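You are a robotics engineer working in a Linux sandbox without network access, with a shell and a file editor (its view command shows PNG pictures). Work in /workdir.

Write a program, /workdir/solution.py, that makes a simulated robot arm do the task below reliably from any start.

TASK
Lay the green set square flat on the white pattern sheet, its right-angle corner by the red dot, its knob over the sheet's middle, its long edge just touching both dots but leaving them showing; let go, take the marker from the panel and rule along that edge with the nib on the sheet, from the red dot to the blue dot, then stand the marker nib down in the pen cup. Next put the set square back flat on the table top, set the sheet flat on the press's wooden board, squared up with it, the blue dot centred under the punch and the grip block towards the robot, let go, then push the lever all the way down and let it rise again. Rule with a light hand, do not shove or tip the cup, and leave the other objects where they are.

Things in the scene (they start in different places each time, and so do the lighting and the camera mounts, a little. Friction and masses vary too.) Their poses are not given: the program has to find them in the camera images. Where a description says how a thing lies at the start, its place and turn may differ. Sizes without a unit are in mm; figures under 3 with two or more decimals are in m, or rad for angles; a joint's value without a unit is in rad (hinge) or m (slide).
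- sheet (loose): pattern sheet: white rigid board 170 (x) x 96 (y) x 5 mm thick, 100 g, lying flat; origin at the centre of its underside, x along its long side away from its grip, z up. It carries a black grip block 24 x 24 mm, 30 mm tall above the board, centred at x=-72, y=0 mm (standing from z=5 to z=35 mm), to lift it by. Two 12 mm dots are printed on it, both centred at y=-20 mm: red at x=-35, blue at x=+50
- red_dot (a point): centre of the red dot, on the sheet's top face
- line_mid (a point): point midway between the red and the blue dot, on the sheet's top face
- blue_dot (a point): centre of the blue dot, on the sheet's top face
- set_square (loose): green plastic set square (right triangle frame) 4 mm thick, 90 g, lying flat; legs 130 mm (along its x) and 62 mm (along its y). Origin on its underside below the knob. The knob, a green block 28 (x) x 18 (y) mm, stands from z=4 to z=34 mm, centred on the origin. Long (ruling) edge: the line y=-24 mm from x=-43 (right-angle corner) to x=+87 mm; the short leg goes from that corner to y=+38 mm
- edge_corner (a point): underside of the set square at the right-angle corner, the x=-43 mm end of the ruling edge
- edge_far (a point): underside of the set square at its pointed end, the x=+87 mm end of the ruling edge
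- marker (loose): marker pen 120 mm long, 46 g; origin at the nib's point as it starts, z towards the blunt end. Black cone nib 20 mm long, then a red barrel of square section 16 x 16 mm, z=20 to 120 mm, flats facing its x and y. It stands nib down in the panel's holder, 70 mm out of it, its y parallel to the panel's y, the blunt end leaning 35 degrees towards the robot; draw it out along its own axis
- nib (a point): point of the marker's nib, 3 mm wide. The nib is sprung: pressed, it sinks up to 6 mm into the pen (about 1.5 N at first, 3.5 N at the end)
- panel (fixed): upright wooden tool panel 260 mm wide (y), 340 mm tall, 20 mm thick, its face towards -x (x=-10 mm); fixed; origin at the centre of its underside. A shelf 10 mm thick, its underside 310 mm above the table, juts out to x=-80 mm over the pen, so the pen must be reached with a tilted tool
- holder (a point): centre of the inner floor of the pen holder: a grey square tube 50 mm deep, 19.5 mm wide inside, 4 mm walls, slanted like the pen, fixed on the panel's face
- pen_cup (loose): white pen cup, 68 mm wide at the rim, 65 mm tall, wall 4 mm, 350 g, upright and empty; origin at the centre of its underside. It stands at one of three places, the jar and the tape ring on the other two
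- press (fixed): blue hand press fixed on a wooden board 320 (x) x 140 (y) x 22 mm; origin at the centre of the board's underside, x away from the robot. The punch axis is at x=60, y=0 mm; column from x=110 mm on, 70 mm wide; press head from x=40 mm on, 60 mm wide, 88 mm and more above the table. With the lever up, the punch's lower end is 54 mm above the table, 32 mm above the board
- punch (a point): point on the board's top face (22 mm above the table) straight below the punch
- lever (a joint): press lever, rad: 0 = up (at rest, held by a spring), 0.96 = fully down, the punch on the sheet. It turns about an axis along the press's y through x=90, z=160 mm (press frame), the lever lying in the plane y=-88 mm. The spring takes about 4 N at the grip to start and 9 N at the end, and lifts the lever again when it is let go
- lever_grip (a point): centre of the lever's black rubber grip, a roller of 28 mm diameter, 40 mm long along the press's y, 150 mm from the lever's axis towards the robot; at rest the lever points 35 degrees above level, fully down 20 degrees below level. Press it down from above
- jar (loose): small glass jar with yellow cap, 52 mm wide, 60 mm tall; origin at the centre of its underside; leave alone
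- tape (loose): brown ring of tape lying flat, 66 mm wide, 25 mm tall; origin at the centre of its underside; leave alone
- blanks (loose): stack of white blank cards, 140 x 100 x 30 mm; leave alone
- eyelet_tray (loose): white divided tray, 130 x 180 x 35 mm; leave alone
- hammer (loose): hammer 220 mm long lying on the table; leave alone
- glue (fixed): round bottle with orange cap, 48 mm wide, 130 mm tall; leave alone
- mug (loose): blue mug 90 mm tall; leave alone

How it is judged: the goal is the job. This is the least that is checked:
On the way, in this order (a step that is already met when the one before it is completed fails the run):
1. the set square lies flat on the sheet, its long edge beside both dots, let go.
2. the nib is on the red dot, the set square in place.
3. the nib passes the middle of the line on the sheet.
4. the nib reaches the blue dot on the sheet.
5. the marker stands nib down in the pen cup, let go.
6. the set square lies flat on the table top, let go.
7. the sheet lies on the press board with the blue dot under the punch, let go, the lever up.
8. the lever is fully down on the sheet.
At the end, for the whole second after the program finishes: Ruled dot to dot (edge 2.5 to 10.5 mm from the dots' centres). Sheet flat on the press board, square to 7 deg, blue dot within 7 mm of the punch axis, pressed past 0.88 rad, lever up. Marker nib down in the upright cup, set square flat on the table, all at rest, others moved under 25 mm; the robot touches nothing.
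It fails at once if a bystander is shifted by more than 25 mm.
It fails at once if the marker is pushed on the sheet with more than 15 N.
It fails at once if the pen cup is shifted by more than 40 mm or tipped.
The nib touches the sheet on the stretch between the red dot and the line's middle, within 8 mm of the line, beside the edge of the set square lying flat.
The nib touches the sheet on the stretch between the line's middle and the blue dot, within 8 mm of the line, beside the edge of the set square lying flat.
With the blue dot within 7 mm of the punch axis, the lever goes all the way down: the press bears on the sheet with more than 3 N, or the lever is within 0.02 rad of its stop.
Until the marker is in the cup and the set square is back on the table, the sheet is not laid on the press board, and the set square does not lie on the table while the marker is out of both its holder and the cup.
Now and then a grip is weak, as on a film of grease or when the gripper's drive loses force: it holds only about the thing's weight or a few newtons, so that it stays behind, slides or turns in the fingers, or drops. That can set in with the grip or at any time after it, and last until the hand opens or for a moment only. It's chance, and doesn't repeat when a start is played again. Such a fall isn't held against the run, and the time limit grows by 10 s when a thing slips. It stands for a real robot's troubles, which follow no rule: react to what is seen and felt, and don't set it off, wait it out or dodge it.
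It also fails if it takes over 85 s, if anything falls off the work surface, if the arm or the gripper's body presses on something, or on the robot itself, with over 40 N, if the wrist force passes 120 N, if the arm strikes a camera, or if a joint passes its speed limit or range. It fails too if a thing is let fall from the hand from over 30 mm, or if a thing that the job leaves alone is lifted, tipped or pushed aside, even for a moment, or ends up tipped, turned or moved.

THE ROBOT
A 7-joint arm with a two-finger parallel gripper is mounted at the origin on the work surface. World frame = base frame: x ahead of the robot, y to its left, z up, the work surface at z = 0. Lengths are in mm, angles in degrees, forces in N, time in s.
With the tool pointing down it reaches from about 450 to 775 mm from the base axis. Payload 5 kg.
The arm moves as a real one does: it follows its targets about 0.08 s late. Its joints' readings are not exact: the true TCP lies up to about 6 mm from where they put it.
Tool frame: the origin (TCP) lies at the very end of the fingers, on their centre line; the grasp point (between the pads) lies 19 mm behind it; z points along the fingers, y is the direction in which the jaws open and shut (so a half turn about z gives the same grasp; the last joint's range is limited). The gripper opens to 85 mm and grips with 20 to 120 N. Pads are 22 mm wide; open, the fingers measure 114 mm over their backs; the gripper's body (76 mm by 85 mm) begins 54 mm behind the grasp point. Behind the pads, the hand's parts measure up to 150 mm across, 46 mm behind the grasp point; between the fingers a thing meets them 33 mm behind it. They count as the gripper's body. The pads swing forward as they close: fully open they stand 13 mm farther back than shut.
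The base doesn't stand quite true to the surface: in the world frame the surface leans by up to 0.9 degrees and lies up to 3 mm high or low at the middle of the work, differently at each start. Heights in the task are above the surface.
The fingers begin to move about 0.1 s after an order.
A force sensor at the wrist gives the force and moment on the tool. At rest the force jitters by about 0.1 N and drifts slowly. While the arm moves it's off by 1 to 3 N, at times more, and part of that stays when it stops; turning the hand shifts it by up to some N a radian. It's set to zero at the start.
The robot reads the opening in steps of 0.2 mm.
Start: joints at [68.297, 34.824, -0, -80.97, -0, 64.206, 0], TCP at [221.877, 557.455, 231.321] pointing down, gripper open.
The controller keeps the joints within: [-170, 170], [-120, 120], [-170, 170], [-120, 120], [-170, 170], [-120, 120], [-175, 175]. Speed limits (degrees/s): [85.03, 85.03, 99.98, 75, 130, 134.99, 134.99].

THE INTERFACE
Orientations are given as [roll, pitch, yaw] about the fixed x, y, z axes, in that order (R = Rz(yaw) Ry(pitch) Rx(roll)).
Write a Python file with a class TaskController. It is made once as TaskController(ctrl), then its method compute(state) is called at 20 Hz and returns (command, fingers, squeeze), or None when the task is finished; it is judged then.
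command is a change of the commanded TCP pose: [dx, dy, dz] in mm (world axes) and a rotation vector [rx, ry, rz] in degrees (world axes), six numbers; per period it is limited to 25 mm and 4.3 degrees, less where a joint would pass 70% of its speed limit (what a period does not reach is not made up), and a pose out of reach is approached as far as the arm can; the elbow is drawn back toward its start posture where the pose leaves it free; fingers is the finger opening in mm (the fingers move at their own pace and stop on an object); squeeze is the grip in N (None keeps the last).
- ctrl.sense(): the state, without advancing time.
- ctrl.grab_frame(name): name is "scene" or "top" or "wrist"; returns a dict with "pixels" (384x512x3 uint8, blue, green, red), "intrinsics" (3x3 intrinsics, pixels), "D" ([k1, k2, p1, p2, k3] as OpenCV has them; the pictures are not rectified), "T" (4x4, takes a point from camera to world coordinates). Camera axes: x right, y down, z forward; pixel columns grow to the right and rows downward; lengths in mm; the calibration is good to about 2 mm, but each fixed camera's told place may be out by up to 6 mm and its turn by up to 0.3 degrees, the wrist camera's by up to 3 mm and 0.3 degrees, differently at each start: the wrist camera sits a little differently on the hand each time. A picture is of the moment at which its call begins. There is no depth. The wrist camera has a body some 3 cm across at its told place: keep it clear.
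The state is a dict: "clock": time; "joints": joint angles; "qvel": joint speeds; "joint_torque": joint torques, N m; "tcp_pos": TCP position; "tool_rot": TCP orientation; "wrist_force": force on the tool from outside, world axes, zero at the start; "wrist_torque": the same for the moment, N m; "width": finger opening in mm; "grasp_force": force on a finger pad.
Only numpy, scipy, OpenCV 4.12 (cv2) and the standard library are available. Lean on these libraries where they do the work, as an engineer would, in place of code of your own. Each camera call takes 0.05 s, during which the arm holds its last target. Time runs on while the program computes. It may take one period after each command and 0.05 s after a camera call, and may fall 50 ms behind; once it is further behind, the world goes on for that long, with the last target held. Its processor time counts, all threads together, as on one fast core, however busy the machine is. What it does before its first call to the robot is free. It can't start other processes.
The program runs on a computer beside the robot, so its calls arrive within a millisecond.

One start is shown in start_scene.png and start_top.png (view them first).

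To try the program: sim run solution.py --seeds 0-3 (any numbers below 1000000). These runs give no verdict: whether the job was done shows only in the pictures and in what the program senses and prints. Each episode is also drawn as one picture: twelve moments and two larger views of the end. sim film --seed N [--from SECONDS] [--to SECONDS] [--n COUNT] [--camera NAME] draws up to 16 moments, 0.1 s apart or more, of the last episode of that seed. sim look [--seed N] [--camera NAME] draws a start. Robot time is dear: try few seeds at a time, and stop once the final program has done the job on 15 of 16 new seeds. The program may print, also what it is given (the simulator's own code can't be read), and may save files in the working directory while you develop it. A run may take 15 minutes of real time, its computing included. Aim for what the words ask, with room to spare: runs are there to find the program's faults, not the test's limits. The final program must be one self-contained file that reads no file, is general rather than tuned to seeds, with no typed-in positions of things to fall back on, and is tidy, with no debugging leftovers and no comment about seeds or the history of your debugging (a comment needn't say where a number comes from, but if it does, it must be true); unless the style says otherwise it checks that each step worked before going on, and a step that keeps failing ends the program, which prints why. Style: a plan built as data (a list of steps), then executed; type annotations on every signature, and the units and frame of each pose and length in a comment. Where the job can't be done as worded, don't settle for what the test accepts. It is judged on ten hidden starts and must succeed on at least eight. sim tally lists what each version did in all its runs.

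View /workdir/start_scene.png

View /workdir/start_top.png

```bash
cd /workdir; ls -la; sim --help; sim run --help; sim film --help; sim look --help; nproc; python3 -V
```

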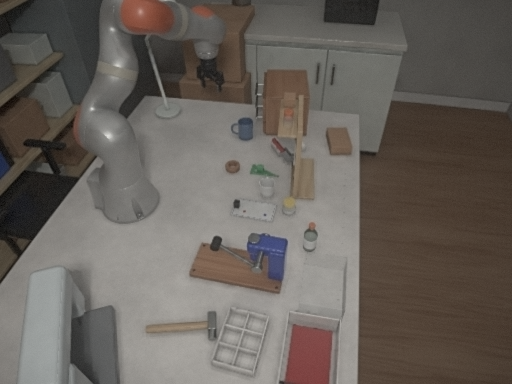

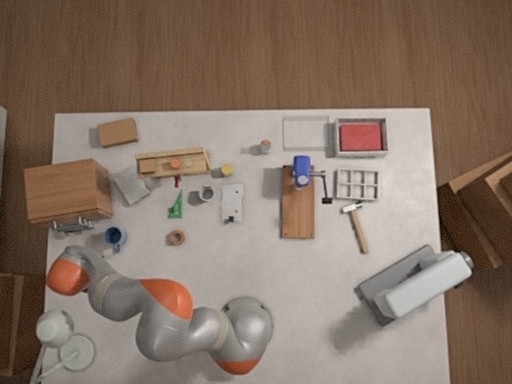

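```text
total 532
drwxr-xr-x  3 agent agent   4096 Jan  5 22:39 .
drwxr-xr-x 23 root  root    4096 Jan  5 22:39 ..
drwxr-xr-x  2 agent agent   4096 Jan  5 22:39 pics
-rw-r--r--  1 agent agent 244603 Jan  1  1970 start_scene.png
-rw-r--r--  1 agent agent 283446 Jan  1  1970 start_top.png
usage: sim [-h] {run,look,film,tally} ...

positional arguments:
  {run,look,film,tally}

options:
  -h, --help            show this help message and exit
usage: sim run [-h] [--seeds SEEDS] [--film] program

positional arguments:
  program

options:
  -h, --help     show this help message and exit
  --seeds SEEDS
  --film
usage: sim film [-h] [--seed SEED] [--from START] [--to STOP] [--n N]
                [--camera CAMERA]

options:
  -h, --help       show this help message and exit
  --seed SEED
  --from START
  --to STOP
  --n N
  --camera CAMERA
usage: sim look [-h] [--seed SEED] [--camera CAMERA]

options:
  -h, --help       show this help message and exit
  --seed SEED
  --camera CAMERA
4
Python 3.13.15
```

```bash
cd /workdir; ls -la . pics; sim tally; for s in 0 1 2; do sim look --seed $s; done; sim look --seed 0 --camera wrist; python3 -c "import matplotlib; print('mpl')"; pip list 2>/dev/null
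```

```text
.:
total 532
drwxr-xr-x  3 agent agent   4096 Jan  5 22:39 .
drwxr-xr-x 23 root  root    4096 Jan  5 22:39 ..
drwxr-xr-x  2 agent agent   4096 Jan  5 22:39 pics
-rw-r--r--  1 agent agent 244603 Jan  1  1970 start_scene.png
-rw-r--r--  1 agent agent 283446 Jan  1  1970 start_top.png

pics:
total 8
drwxr-xr-x 2 agent agent 4096 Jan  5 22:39 .
drwxr-xr-x 3 agent agent 4096 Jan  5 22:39 ..
no runs yet
picture: /workdir/pics/look_1.png
picture: /workdir/pics/look_2.png
picture: /workdir/pics/look_3.png
picture: /workdir/pics/look_4.png
Traceback (most recent call last):
  File "<string>", line 1, in <module>
    import matplotlib; print('mpl')
    ^^^^^^^^^^^^^^^^^
ModuleNotFoundError: No module named 'matplotlib'
```

View /workdir/pics/look_1.png

View /workdir/pics/look_2.png

View /workdir/pics/look_4.png

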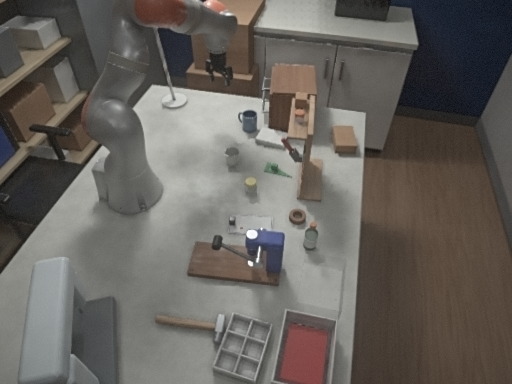

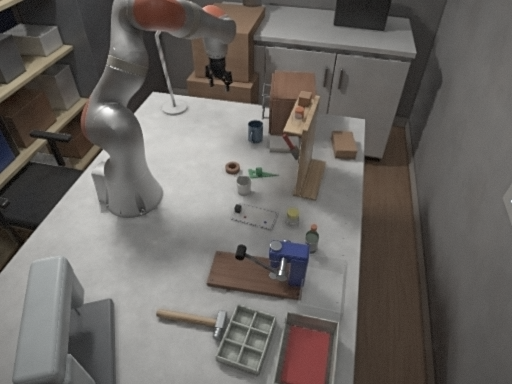

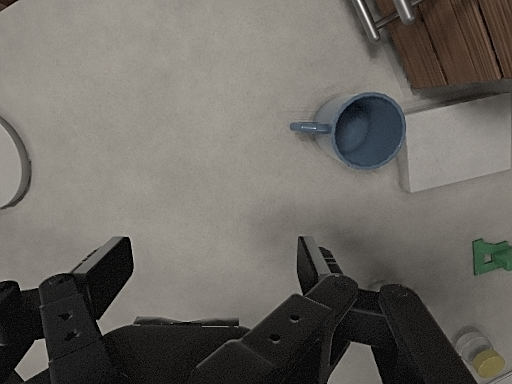

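```bash
cd /workdir; mkdir -p dev data; cat > dev/probe0.py <<'E'
import numpy as np, pickle, os, time
class TaskController:
    def __init__(s, ctrl): s.c=ctrl
    def compute(s, st):
        d={n:s.c.grab_frame(n) for n in ("scene","top","wrist")}
        d['state']=st
        k=len([f for f in os.listdir('/workdir/data') if f.startswith('p0_')])
        pickle.dump(d,open(f'/workdir/data/p0_{time.time():.3f}.pkl','wb'))
        np.set_printoptions(precision=3,suppress=True)
        print(st)
        for n in ("scene","top","wrist"): print(n,d[n]['intrinsics'],d[n]['D'],d[n]['T'])
        return None
E
time sim run dev/probe0.py --seeds 0-1; ls data pics
```

```text
seed 0: ran (1.45 s)
  peaks (forces smoothed over 0.04 s; joint_speed as a share of its limit): {'wrist_N': 0.04, 'joint_speed': 0.0}
  printed:
    {'clock': 0.0, 'joints': array([ 68.295,  34.824,   0.002, -80.97 ,  -0.   ,  64.202,   0.002]), 'qvel': array([-0.062, -0.019, -0.044, -0.001,  0.029,  0.06 ,  0.012]), 'joint_torque': array([ -0.239, -58.54 ,  -0.621,  23.699,  -0.656,   0.033,   0.028]), 'tcp_pos': array([221.875, 557.48 , 231.332]), 'tool_rot': array([-179.999,   -0.004,   68.295]), 'wrist_force': array([0., 0., 0.]), 'wrist_torque': array([-0.002, -0.001, -0.003]), 'grasp_force': 0.0, 'width': 85.48400000000001}
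    scene [[371.396   0.    253.544]
     [  0.    371.396 194.765]
     [  0.      0.      1.   ]] [-0.07  0.    0.    0.    0.  ] [[   0.973    0.165   -0.16   746.012]
     [   0.229   -0.697    0.679 -957.707]
     [   0.      -0.698   -0.716 1135.266]
     [   0.       0.       0.       1.   ]]
    top [[502.586   0.    246.189]
     [  0.    502.586 191.588]
     [  0.      0.      1.   ]] [-0.04  0.    0.    0.    0.  ] [[  -0.007   -0.987    0.161  210.499]
     [  -1.       0.009    0.007  -57.751]
     [  -0.008   -0.161   -0.987 2174.418]
     [   0.       0.       0.       1.   ]]
    wrist [[277.426   0.    252.521]
     [  0.    277.426 189.919]
     [  0.      0.      1.   ]] [-0.064  0.     0.     0.     0.   ] [[  0.929  -0.357  -0.099 265.73 ]
     [ -0.37   -0.895  -0.247 612.323]
     [ -0.      0.266  -0.964 374.599]
     [  0.      0.      0.      1.   ]]
seed 1: ran (1.45 s)
  peaks (forces smoothed over 0.04 s; joint_speed as a share of its limit): {'wrist_N': 0.03, 'joint_speed': 0.0}
  printed:
    {'clock': 0.0, 'joints': array([ 68.297,  34.825,   0.   , -80.971,   0.   ,  64.206,  -0.001]), 'qvel': array([-0.051,  0.006,  0.063,  0.072,  0.026,  0.082,  0.03 ]), 'joint_torque': array([ -0.696, -58.053,  -0.818,  23.925,  -0.652,   0.008,   0.028]), 'tcp_pos': array([221.864, 557.444, 231.307]), 'tool_rot': array([-179.999,    0.003,   68.298]), 'wrist_force': array([0., 0., 0.]), 'wrist_torque': array([ 0.003, -0.008,  0.002]), 'grasp_force': 0.0, 'width': 85.48400000000001}
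    scene [[371.396   0.    253.544]
     [  0.    371.396 194.765]
     [  0.      0.      1.   ]] [-0.07  0.    0.    0.    0.  ] [[   0.973    0.157   -0.171  762.173]
     [   0.232   -0.679    0.697 -968.707]
     [  -0.006   -0.717   -0.697 1099.836]
     [   0.       0.       0.       1.   ]]
    top [[502.586   0.    246.189]
     [  0.    502.586 191.588]
     [  0.      0.      1.   ]] [-0.04  0.    0.    0.    0.  ] [[  -0.02    -0.988    0.154  219.698]
     [  -1.       0.021    0.002  -27.22 ]
     [  -0.005   -0.154   -0.988 2196.788]
     [   0.       0.       0.       1.   ]]
    wrist [[277.426   0.    252.521]
     [  0.    277.426 189.919]
     [  0.      0.      1.   ]] [-0.064  0.     0.     0.     0.   ] [[  0.929  -0.357  -0.099 265.732]
     [ -0.37   -0.895  -0.247 612.322]
     [ -0.      0.266  -0.964 374.601]
     [  0.      0.      0.      1.   ]]
2 run
data:
p0_1799214444.164.pkl
p0_1799214444.183.pkl

pics:
look_1.png
look_2.png
look_3.png
look_4.png

real	0m3.273s
user	0m0.026s
sys	0m0.018s
```

```bash
cd /workdir; rm data/*; for s in $(seq 0 15); do sim run dev/probe0.py --seeds $s >/dev/null; mv data/p0_*.pkl data/start_$s.pkl; done
cat > dev/common.py <<'E'
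import numpy as np, cv2, pickle
def proj(f,P):
    T=np.linalg.inv(f['T']); P=np.asarray(P,float); sh=P.shape[:-1]; P=P.reshape(-1,3)@T[:3,:3].T+T[:3,3]
    x=P[:,:2]/P[:,2:]; r2=(x**2).sum(1,keepdims=True); x=x*(1+f['D'][0]*r2); K=f['intrinsics']
    return (x*[K[0][0],K[1][1]]+[K[0][2],K[1][2]]).reshape(*sh,2)
def ortho(f,x0,x1,y0,y1,z,res):
    X,Y=np.meshgrid(np.arange(x1,x0,-res),np.arange(y1,y0,-res),indexing='ij')
    uv=proj(f,np.stack([X,Y,X*0+z],-1)).astype(np.float32)
    return cv2.remap(f['pixels'],uv[...,0],uv[...,1],cv2.INTER_CUBIC)
def tile(ims,n):
    ims=list(ims)
    while len(ims)%n: ims.append(ims[0]*0)
    return np.vstack([np.hstack(ims[i:i+n]) for i in range(0,len(ims),n)])
E
cd dev; python3 -c "
from common import *
D=[pickle.load(open(f'../data/start_{s}.pkl','rb')) for s in range(16)]
cv2.imwrite('../pics/a.png',tile([ortho(d['top'],300,900,-500,550,0,2) for d in D[:12]],3))
cv2.imwrite('../pics/b.png',tile([cv2.resize(d['scene']['pixels'][60:320,170:370],None,fx=2,fy=2,interpolation=cv2.INTER_CUBIC) for d in D[:8]],4))
"
```

View /workdir/pics/a.png

View /workdir/pics/b.png

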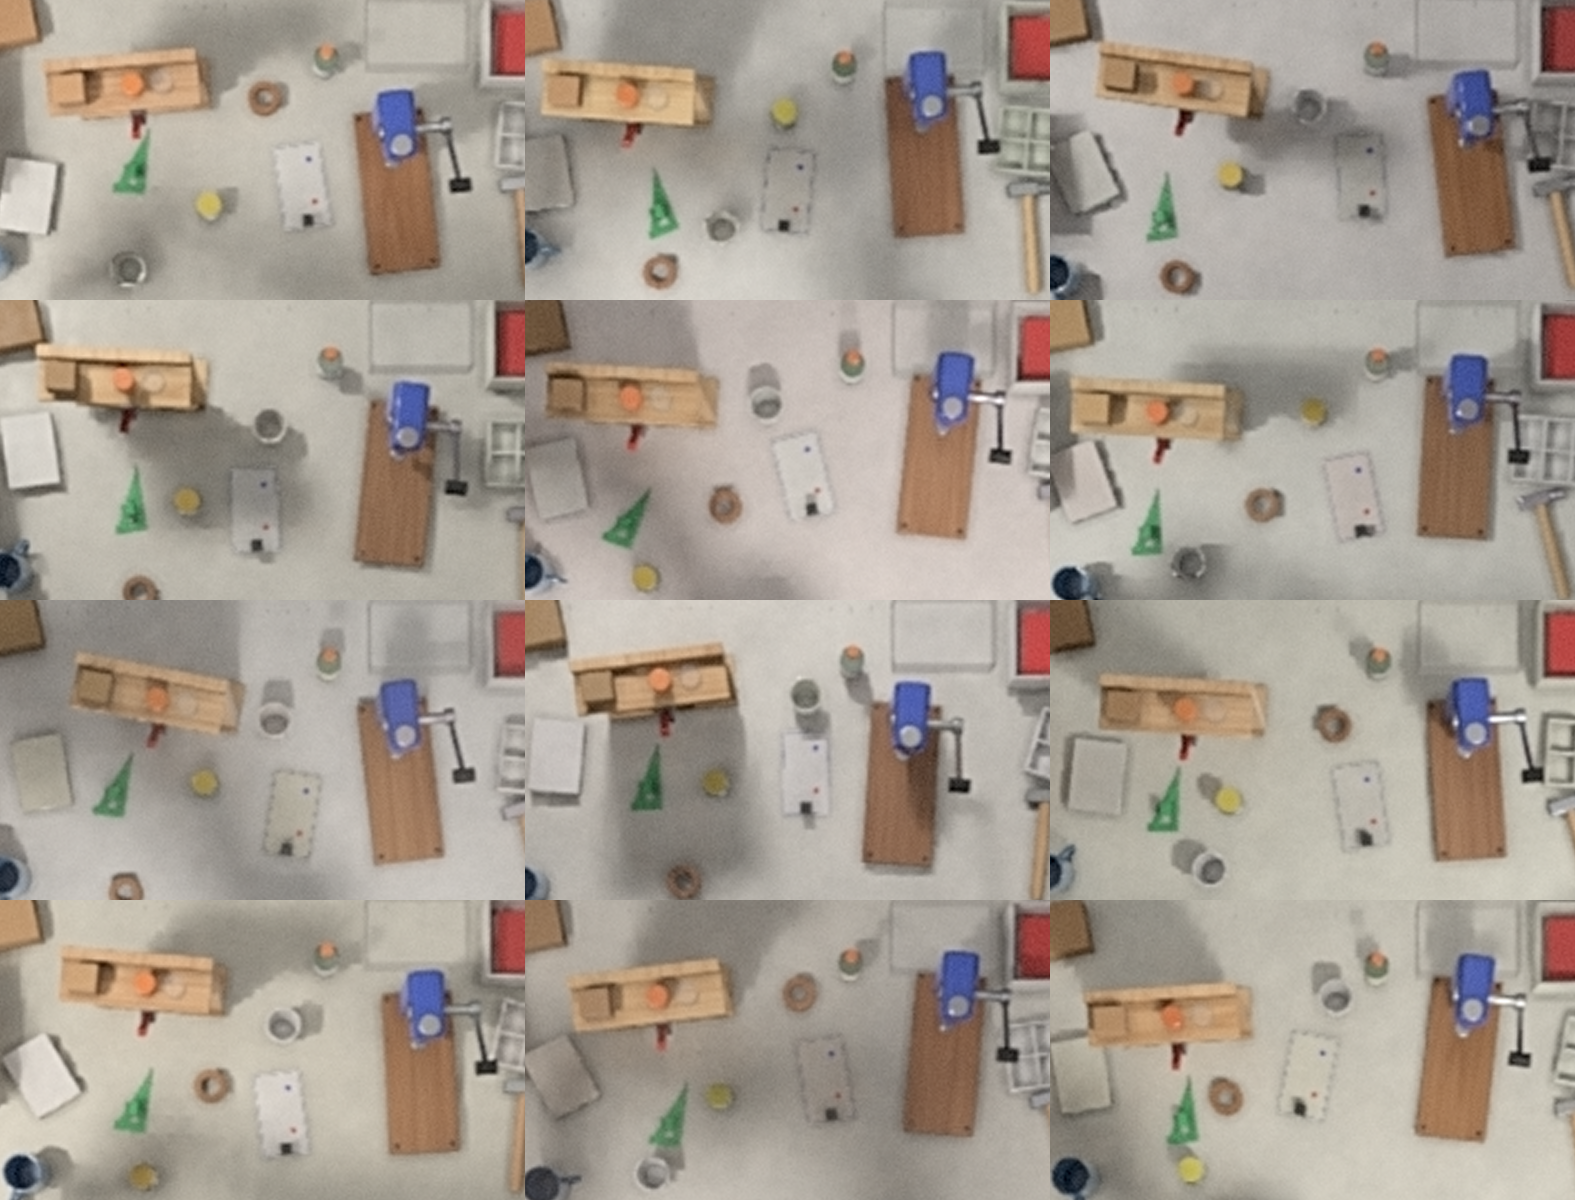

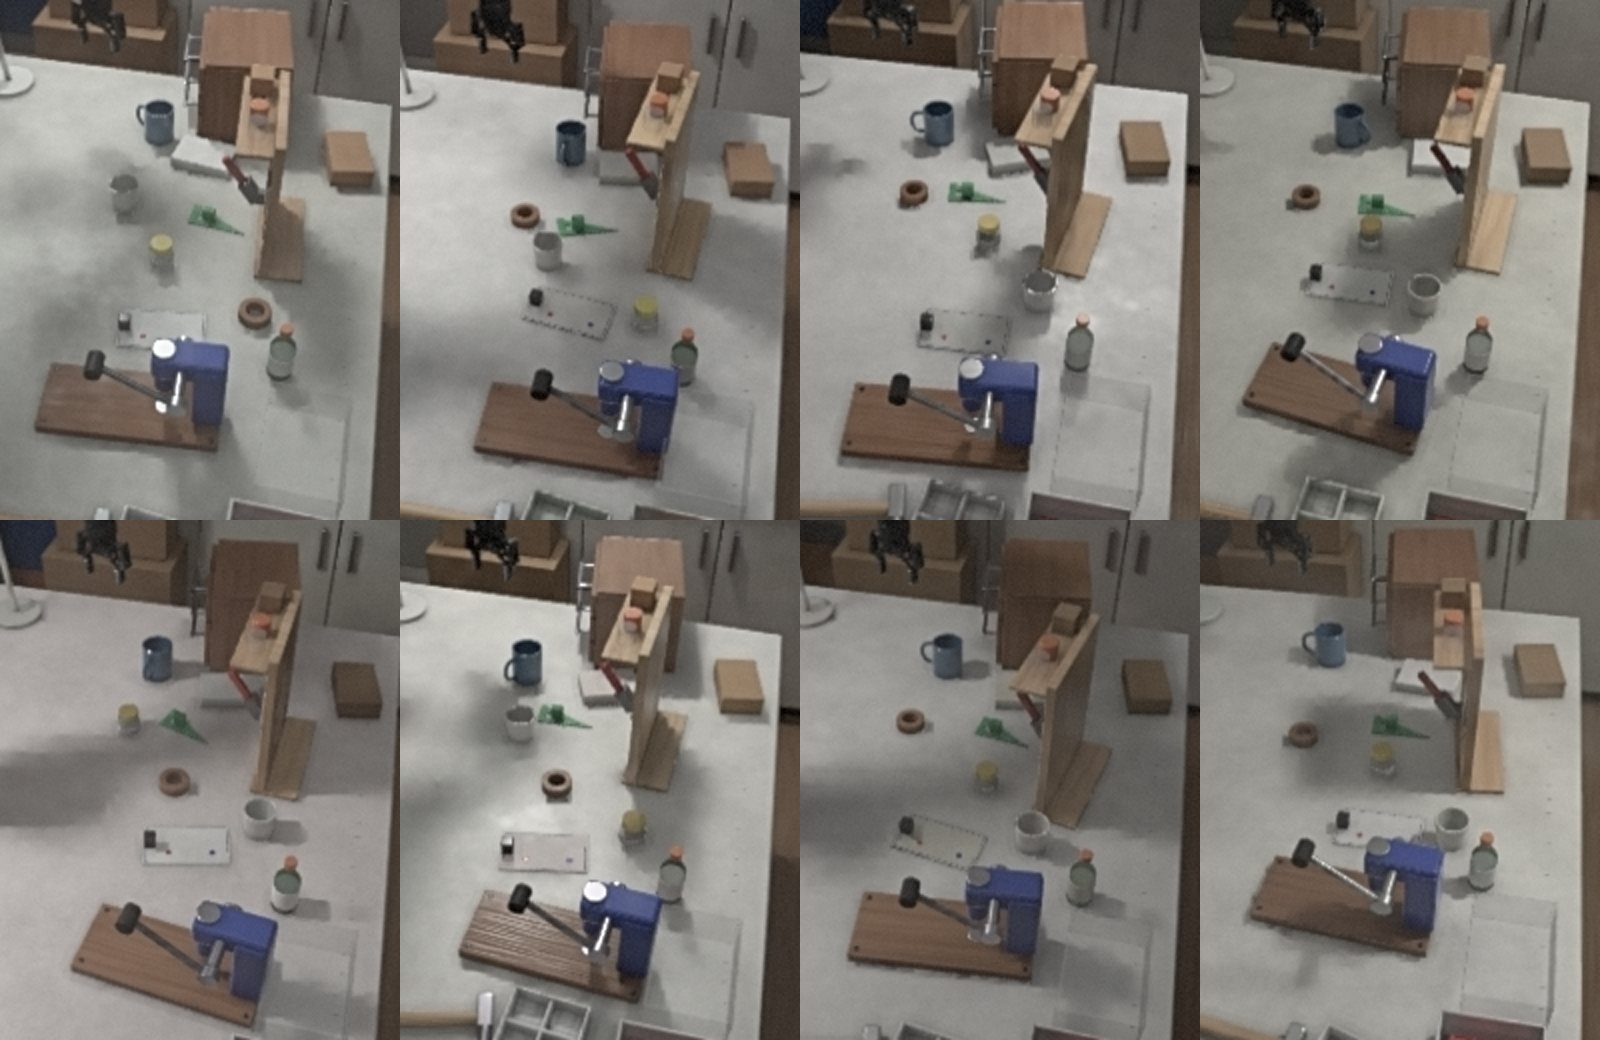

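```bash
cd /workdir/dev; cat > c1.py <<'E'
from common import *
np.set_printoptions(precision=0,suppress=True)
def rays(f,uv):
    x=cv2.undistortPoints(np.asarray(uv,float).reshape(-1,1,2),np.array(f['intrinsics']),np.array(f['D'])).reshape(-1,2)
    d=np.c_[x,np.ones(len(x))]@f['T'][:3,:3].T; return d/np.linalg.norm(d,axis=1,keepdims=True)
def onz(f,uv,z):
    d=rays(f,uv)[0];o=f['T'][:3,3];return o+d*(z-o[2])/d[2]
def sc(f):
    p=f['pixels'].astype(np.float32); b,g,r=cv2.split(p); s=p.max(2)+15
    return dict(red=(r-np.maximum(g,b)-abs(g-b))/s,green=(g-np.maximum(r,b))/s,blue=(b-np.maximum(r,g))/s,wood=(r-b)/s)
ims=[]
for s in range(16):
    d=pickle.load(open(f'../data/start_{s}.pkl','rb'))
    B={}
    for n in('top','scene'):
        m=(sc(d[n])['red']>0.25).astype(np.uint8); k,l,st,c=cv2.connectedComponentsWithStats(m)
        B[n]=[(c[i],st[i,4]) for i in range(1,k) if 8<st[i,4]<200]
    out=[]
    for a,na in B['top']:
        for b,nb in B['scene']:
            o1,o2=d['top']['T'][:3,3],d['scene']['T'][:3,3];d1,d2=rays(d['top'],a)[0],rays(d['scene'],b)[0]
            t=np.linalg.lstsq(np.c_[d1,-d2],o2-o1,rcond=None)[0];p,q=o1+d1*t[0],o2+d2*t[1]
            if np.linalg.norm(p-q)<40: out.append((q,p-q,na,nb))
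    print(s,len(B['top']),len(B['scene']),out)
    if s in(0,2,3,10):
        for k,v in sc(d['top']).items():
            ims.append(ortho({**d['top'],'pixels':np.clip(v*400,0,255).astype(np.uint8)},300,900,-450,450,0,2))
cv2.imwrite('../pics/a.png',tile(ims,4))
E
python3 c1.py
```

View /workdir/pics/a.png

```text
0 1 0 []
1 2 1 [(array([601., 310., 169.]), array([2., 1., 0.]), np.int32(29), np.int32(33))]
2 2 0 []
3 1 2 []
4 4 5 [(array([589., 301., 190.]), array([0., 0., 0.]), np.int32(35), np.int32(30)), (array([194., 615., 584.]), array([9., 4., 1.]), np.int32(10), np.int32(30))]
5 1 4 [(array([559., 294., 187.]), array([8., 3., 2.]), np.int32(26), np.int32(27))]
6 0 2 []
7 1 1 []
8 2 2 []
9 1 0 []
10 2 3 []
11 1 2 [(array([555., 270., 173.]), array([5., 2., 1.]), np.int32(21), np.int32(30))]
12 1 3 [(array([557., 259., 172.]), array([7., 2., 2.]), np.int32(32), np.int32(23))]
13 2 3 [(array([584., 291., 182.]), array([9., 3., 2.]), np.int32(16), np.int32(30))]
14 1 0 []
15 1 1 []
```

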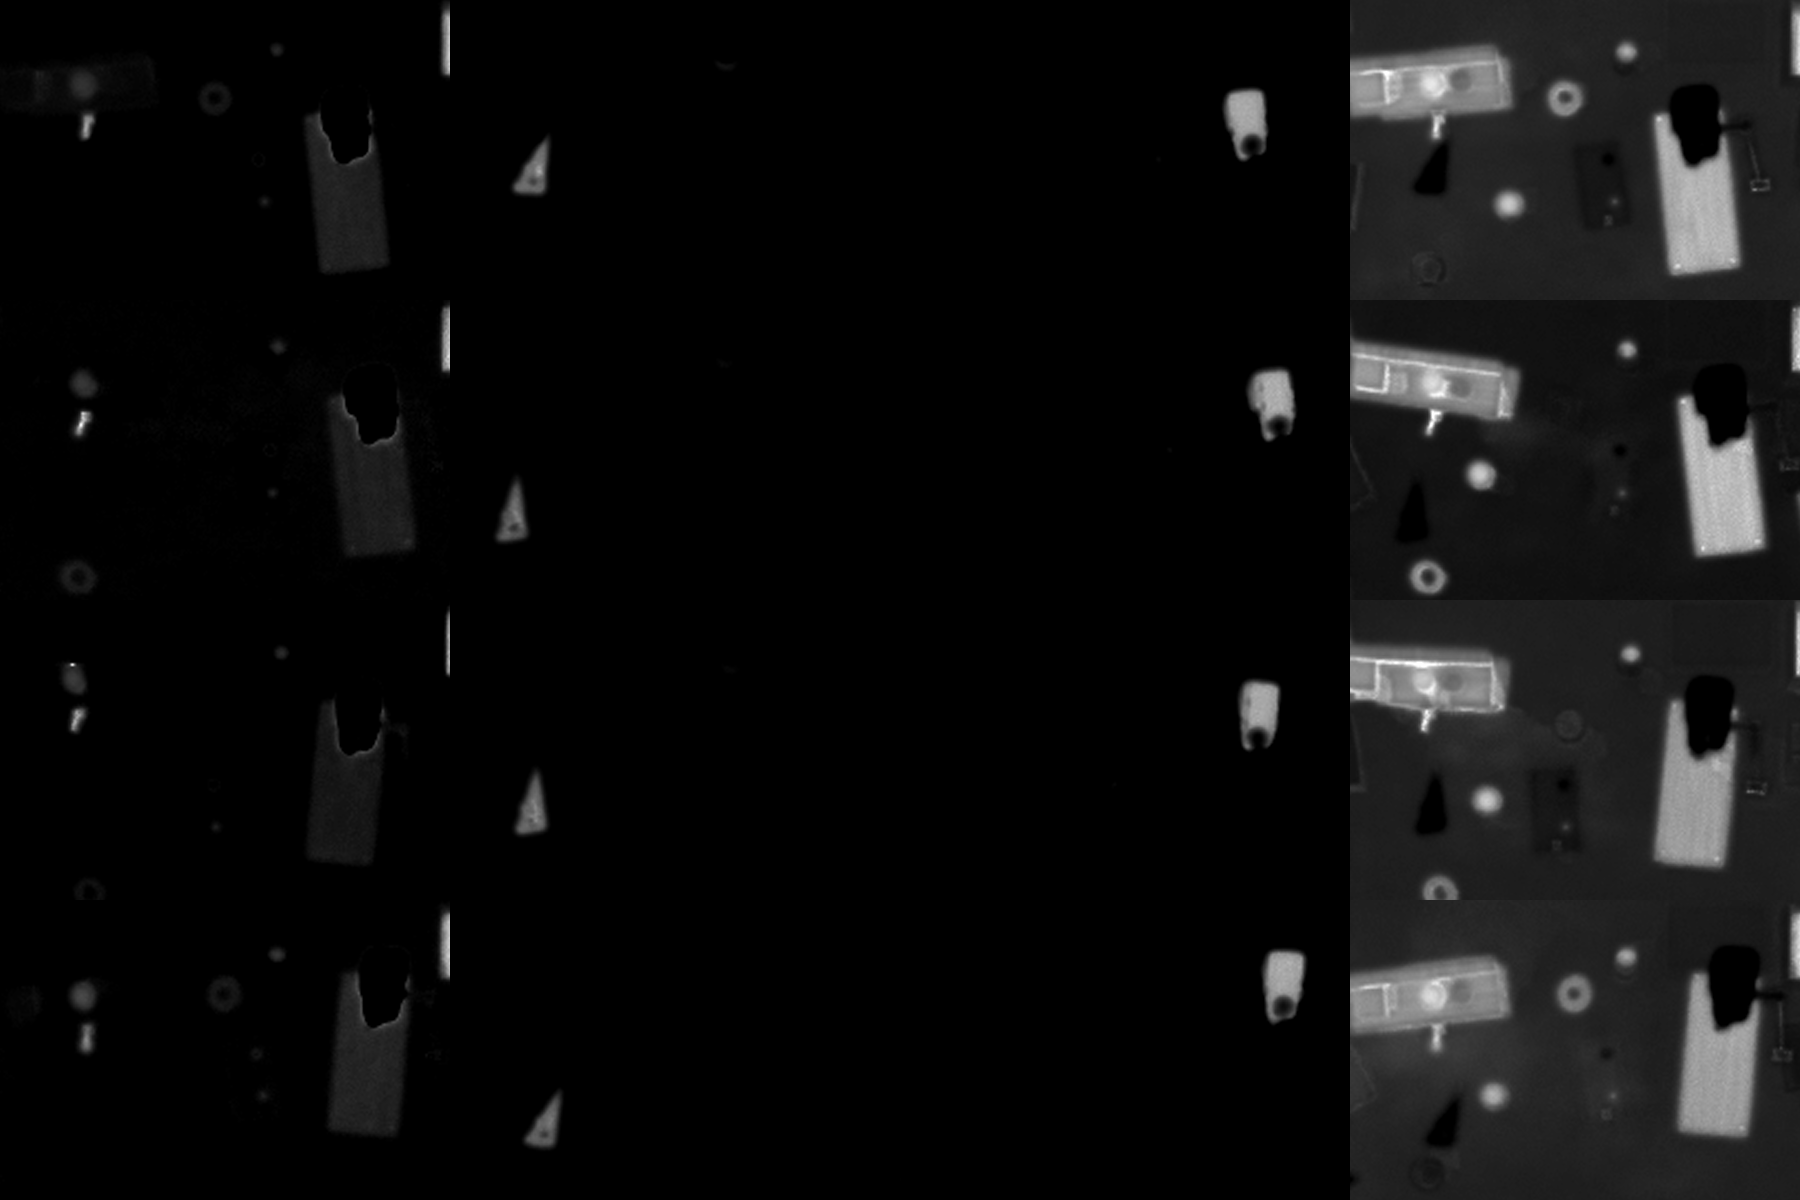

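```bash
cd /workdir/dev; cat > probe1.py <<'E'
import numpy as np, cv2, pickle, time
from scipy.spatial.transform import Rotation as Ro
def rays(f,uv):
    x=cv2.undistortPoints(np.asarray(uv,float).reshape(-1,1,2),np.array(f['intrinsics']),np.array(f['D'])).reshape(-1,2)
    d=np.c_[x,np.ones(len(x))]@f['T'][:3,:3].T; return d/np.linalg.norm(d,axis=1,keepdims=True)
def onz(f,uv,z):
    d=rays(f,uv)[0];o=f['T'][:3,3];return o+d*(z-o[2])/d[2]
def sc(f):
    p=f['pixels'].astype(np.float32); b,g,r=cv2.split(p); s=p.max(2)+15
    return dict(red=(r-np.maximum(g,b)-abs(g-b))/s,green=(g-np.maximum(r,b))/s,blue=(b-np.maximum(r,g))/s,wood=(r-b)/s)
def big(f,c,t,z,mx=1e9):
    k,l,st,ce=cv2.connectedComponentsWithStats((sc(f)[c]>t).astype(np.uint8))
    i=max([i for i in range(1,k) if st[i,4]<mx and onz(f,ce[i],z)[0]>400],key=lambda i:st[i,4]); return onz(f,ce[i],z)
def rot(p): return Ro.from_euler('xyz',[180,-p[4],p[3]],degrees=True)
def ik(p):
    R=rot(p); w=p[:3]-299.4*R.apply([0,0,1])-[0,0,360]; d=np.linalg.norm(w)
    q1=np.arctan2(w[1],w[0]); e=np.arccos(np.clip((d*d-420**2-400**2)/(2*420*400),-1,1))
    q2=np.arctan2(np.hypot(w[0],w[1]),w[2])-np.arctan2(400*np.sin(e),420+400*np.cos(e))
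    return np.degrees([q1,q2,0,-e,*(Ro.from_euler('ZY',[q1,q2+e]).inv()*R).as_euler('ZYZ')])
VM=np.array([85,85,100,75,130,135,135])
class TaskController:
    def __init__(s, ctrl): s.c=ctrl; s.g=s.run(); s.log=[]; s.fr={}
    def compute(s, st):
        s.st=st; return next(s.g,None)
    def step(s,p):
        d=np.r_[p[:3]-s.p[:3],(rot(p)*rot(s.p).inv()).as_rotvec(degrees=True)]; s.p=p
        s.log.append((s.st,p)); yield d,s.w,60
    def move(s,*W):
        P=[s.p]
        for w in W:
            w=np.array(w,float); a=P[-1]; u=np.linspace(0,1,11); Q=np.array([ik(a+(w-a)*k) for k in u])
            dt=np.maximum((abs(np.diff(Q,axis=0))/VM/.6).max(1),max(np.linalg.norm((w-a)[:3])/400,np.linalg.norm((w-a)[3:])/75)/10)
            t=np.r_[0,np.cumsum(dt)]; n=int(np.ceil(t[-1]/.05))
            P+=[a+(w-a)*k for k in np.interp(np.linspace(0,t[-1],n+1)[1:],t,u)]
        P=np.array([P[0]]*4+P+[P[-1]]*5)
        for i in range(len(P)-5): yield from s.step(P[i:i+6].mean(0))
        e=[]
        for i in range(6):
            yield from s.step(s.p); e.append(np.linalg.norm(s.st['tcp_pos']-s.p[:3]))
        print(round(s.st['clock'],2),np.array(e),s.st['joints']-ik(s.p),s.st['wrist_force'])
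    def snap(s,n): s.fr[n]={c:s.c.grab_frame(c) for c in('wrist','scene','top')}; s.fr[n]['state']=s.st
    def run(s):
        np.set_printoptions(precision=2,suppress=True,linewidth=200)
        s.p=np.r_[s.st['tcp_pos'],s.st['tool_rot'][2],0]; s.w=85
        s.snap('start'); f=s.fr['start']['top']
        sq=big(f,'green',.12,5); mk=big(f,'red',.22,190,200); pr=big(f,'blue',.25,170)
        print(sq,mk,pr)
        yield from s.move([mk[0]-115,mk[1],215,5,10]); s.snap('m1')
        yield from s.move([mk[0]-65,mk[1],250,0,40]); s.snap('m2')
        yield from s.move([mk[0]-115,mk[1],215,5,10],[480,130,180,0,0]); s.snap('mid')
        yield from s.move([490,0,110,0,0]); s.snap('sheet')
        yield from s.move([pr[0]-170,pr[1]+50,130,0,0]); s.snap('press')
        pickle.dump((s.fr,s.log),open('/workdir/data/p1.pkl','wb'))
E
cd ..; for s in 0 2 5 10; do sim run dev/probe1.py --seeds $s; mv data/p1.pkl data/p1_$s.pkl; done; cd dev; python3 -c "
from common import *
D=[pickle.load(open(f'../data/p1_{s}.pkl','rb'))[0] for s in (0,2,5,10)]
cv2.imwrite('../pics/a.png',tile([d[k]['wrist']['pixels'] for k in ('m1','m2','mid','sheet','press') for d in D],4))
"
```

View /workdir/pics/a.png

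```text
seed 0: ran (13.25 s)
  peaks (forces smoothed over 0.04 s; joint_speed as a share of its limit): {'wrist_N': 2.89, 'joint_speed': 0.49}
  printed:
    [552.98 281.7    5.  ] [610.46 248.04 190.  ] [ 633.58 -226.93  170.  ]
    1.75 [1.65 0.19 0.08 0.07 0.11 0.05] [ 12.67   0.79 -16.37  -0.    10.25  -0.05 171.9 ] [ 1.82 -1.32  0.05]
    3.25 [0.34 0.19 0.12 0.04 0.05 0.04] [ 34.5    5.18 -41.92  -0.    39.55 -10.29 147.58] [ 1.69 -1.76  1.25]
    5.1 [1.31 0.12 0.13 0.1  0.06 0.04] [  7.27   0.27  -9.29   0.     5.47   0.16 175.5 ] [ 1.57 -1.61 -0.38]
    10.6 [0.01 0.03 0.04 0.02 0.03 0.05] [   1.86    0.02   -2.38    0.      1.98    0.02 -181.64] [ 1.94 -1.83  0.3 ]
    11.8 [1.36 0.1  0.09 0.09 0.09 0.05] [   2.16    0.03   -2.78    0.      2.1     0.02 -181.72] [ 1.9  -1.61  0.07]
seed 0 drawn, picture: /workdir/pics/film_19_0.png
1 run
seed 2: ran (17.55 s)
  peaks (forces smoothed over 0.04 s; joint_speed as a share of its limit): {'wrist_N': 2.89, 'joint_speed': 0.5}
  printed:
    [464.25 322.99   5.  ] [616.29 257.98 190.  ] [ 670.44 -275.68  170.  ]
    6.05 [1.66 0.19 0.1  0.08 0.05 0.05] [ 11.98   0.75 -15.71   0.01  10.1   -0.06 172.13] [-0.85 -0.33  0.14]
    7.5 [0.36 0.19 0.1  0.05 0.02 0.03] [ 33.2    5.05 -40.79   0.    39.16 -10.14 148.21] [-1.   -0.33 -0.11]
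    9.3 [1.48 0.17 0.12 0.07 0.08 0.09] [  7.05   0.25  -9.01   0.01   5.3    0.16 175.64] [-0.5  -0.61 -0.07]
    14.8 [0.04 0.04 0.02 0.03 0.03 0.02] [   1.92    0.03   -2.45    0.01    2.04    0.02 -181.67] [-0.37 -0.28 -0.08]
    16.1 [1.43 0.13 0.1  0.08 0.04 0.03] [   1.84    0.03   -2.54    0.      2.04    0.03 -181.55] [-0.7  -0.19  0.41]
seed 2 drawn, picture: /workdir/pics/film_20_2.png
1 run
seed 5: ran (17.45 s)
  peaks (forces smoothed over 0.04 s; joint_speed as a share of its limit): {'wrist_N': 2.89, 'joint_speed': 0.57}
  printed:
    [432.51 350.55   5.  ] [566.47 296.64 190.  ] [ 696.   -264.88  170.  ]
    5.9 [1.63 0.22 0.04 0.05 0.02 0.04] [ 12.74   0.75 -16.2    0.     9.67  -0.23 172.24] [ 1.07 -0.6   0.21]
    7.35 [0.4  0.22 0.12 0.06 0.04 0.02] [ 35.14   5.32 -42.59   0.    30.84 -10.98 155.88] [-0.32 -0.7  -0.16]
    9.25 [1.41 0.12 0.15 0.13 0.04 0.04] [  7.81   0.31  -9.99   0.     5.88   0.19 175.16] [ 1.35 -0.08  0.35]
    14.75 [0.02 0.04 0.01 0.02 0.03 0.02] [   1.92    0.02   -2.45    0.      2.05    0.02 -181.68] [ 1.07 -0.46 -0.14]
    16.0 [1.47 0.13 0.11 0.09 0.04 0.01] [   1.71    0.02   -2.43    0.      2.      0.02 -181.47] [ 1.02 -0.28  0.03]
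seed 5 drawn, picture: /workdir/pics/film_21_5.png
1 run
seed 10: ran (17.7 s)
  peaks (forces smoothed over 0.04 s; joint_speed as a share of its limit): {'wrist_N': 2.89, 'joint_speed': 0.53}
  printed:
    [447.26 259.18   5.  ] [588.8  250.09 190.  ] [ 707.96 -295.73  170.  ]
    6.05 [1.66 0.24 0.07 0.06 0.04 0.04] [ 12.86   0.73 -16.2   -0.     9.55  -0.12 172.27] [ 0.7   0.69 -0.45]
    7.55 [0.33 0.21 0.1  0.05 0.01 0.03] [ 36.66   5.39 -43.81   0.    35.93 -10.76 150.69] [0.54 0.46 0.4 ]
    9.4 [1.32 0.1  0.11 0.09 0.06 0.05] [  7.81   0.31  -9.99   0.     5.88   0.19 175.16] [ 0.41  0.28 -0.41]
    14.9 [0.04 0.02 0.03 0.03 0.03 0.03] [   2.      0.02   -2.56    0.      2.13    0.02 -181.76] [ 0.35  0.71 -0.19]
    16.25 [1.38 0.18 0.2  0.07 0.05 0.05] [   1.63    0.02   -2.42    0.      2.03    0.02 -181.44] [ 0.46  0.51 -0.06]
seed 10 drawn, picture: /workdir/pics/film_22_10.png
1 run
```

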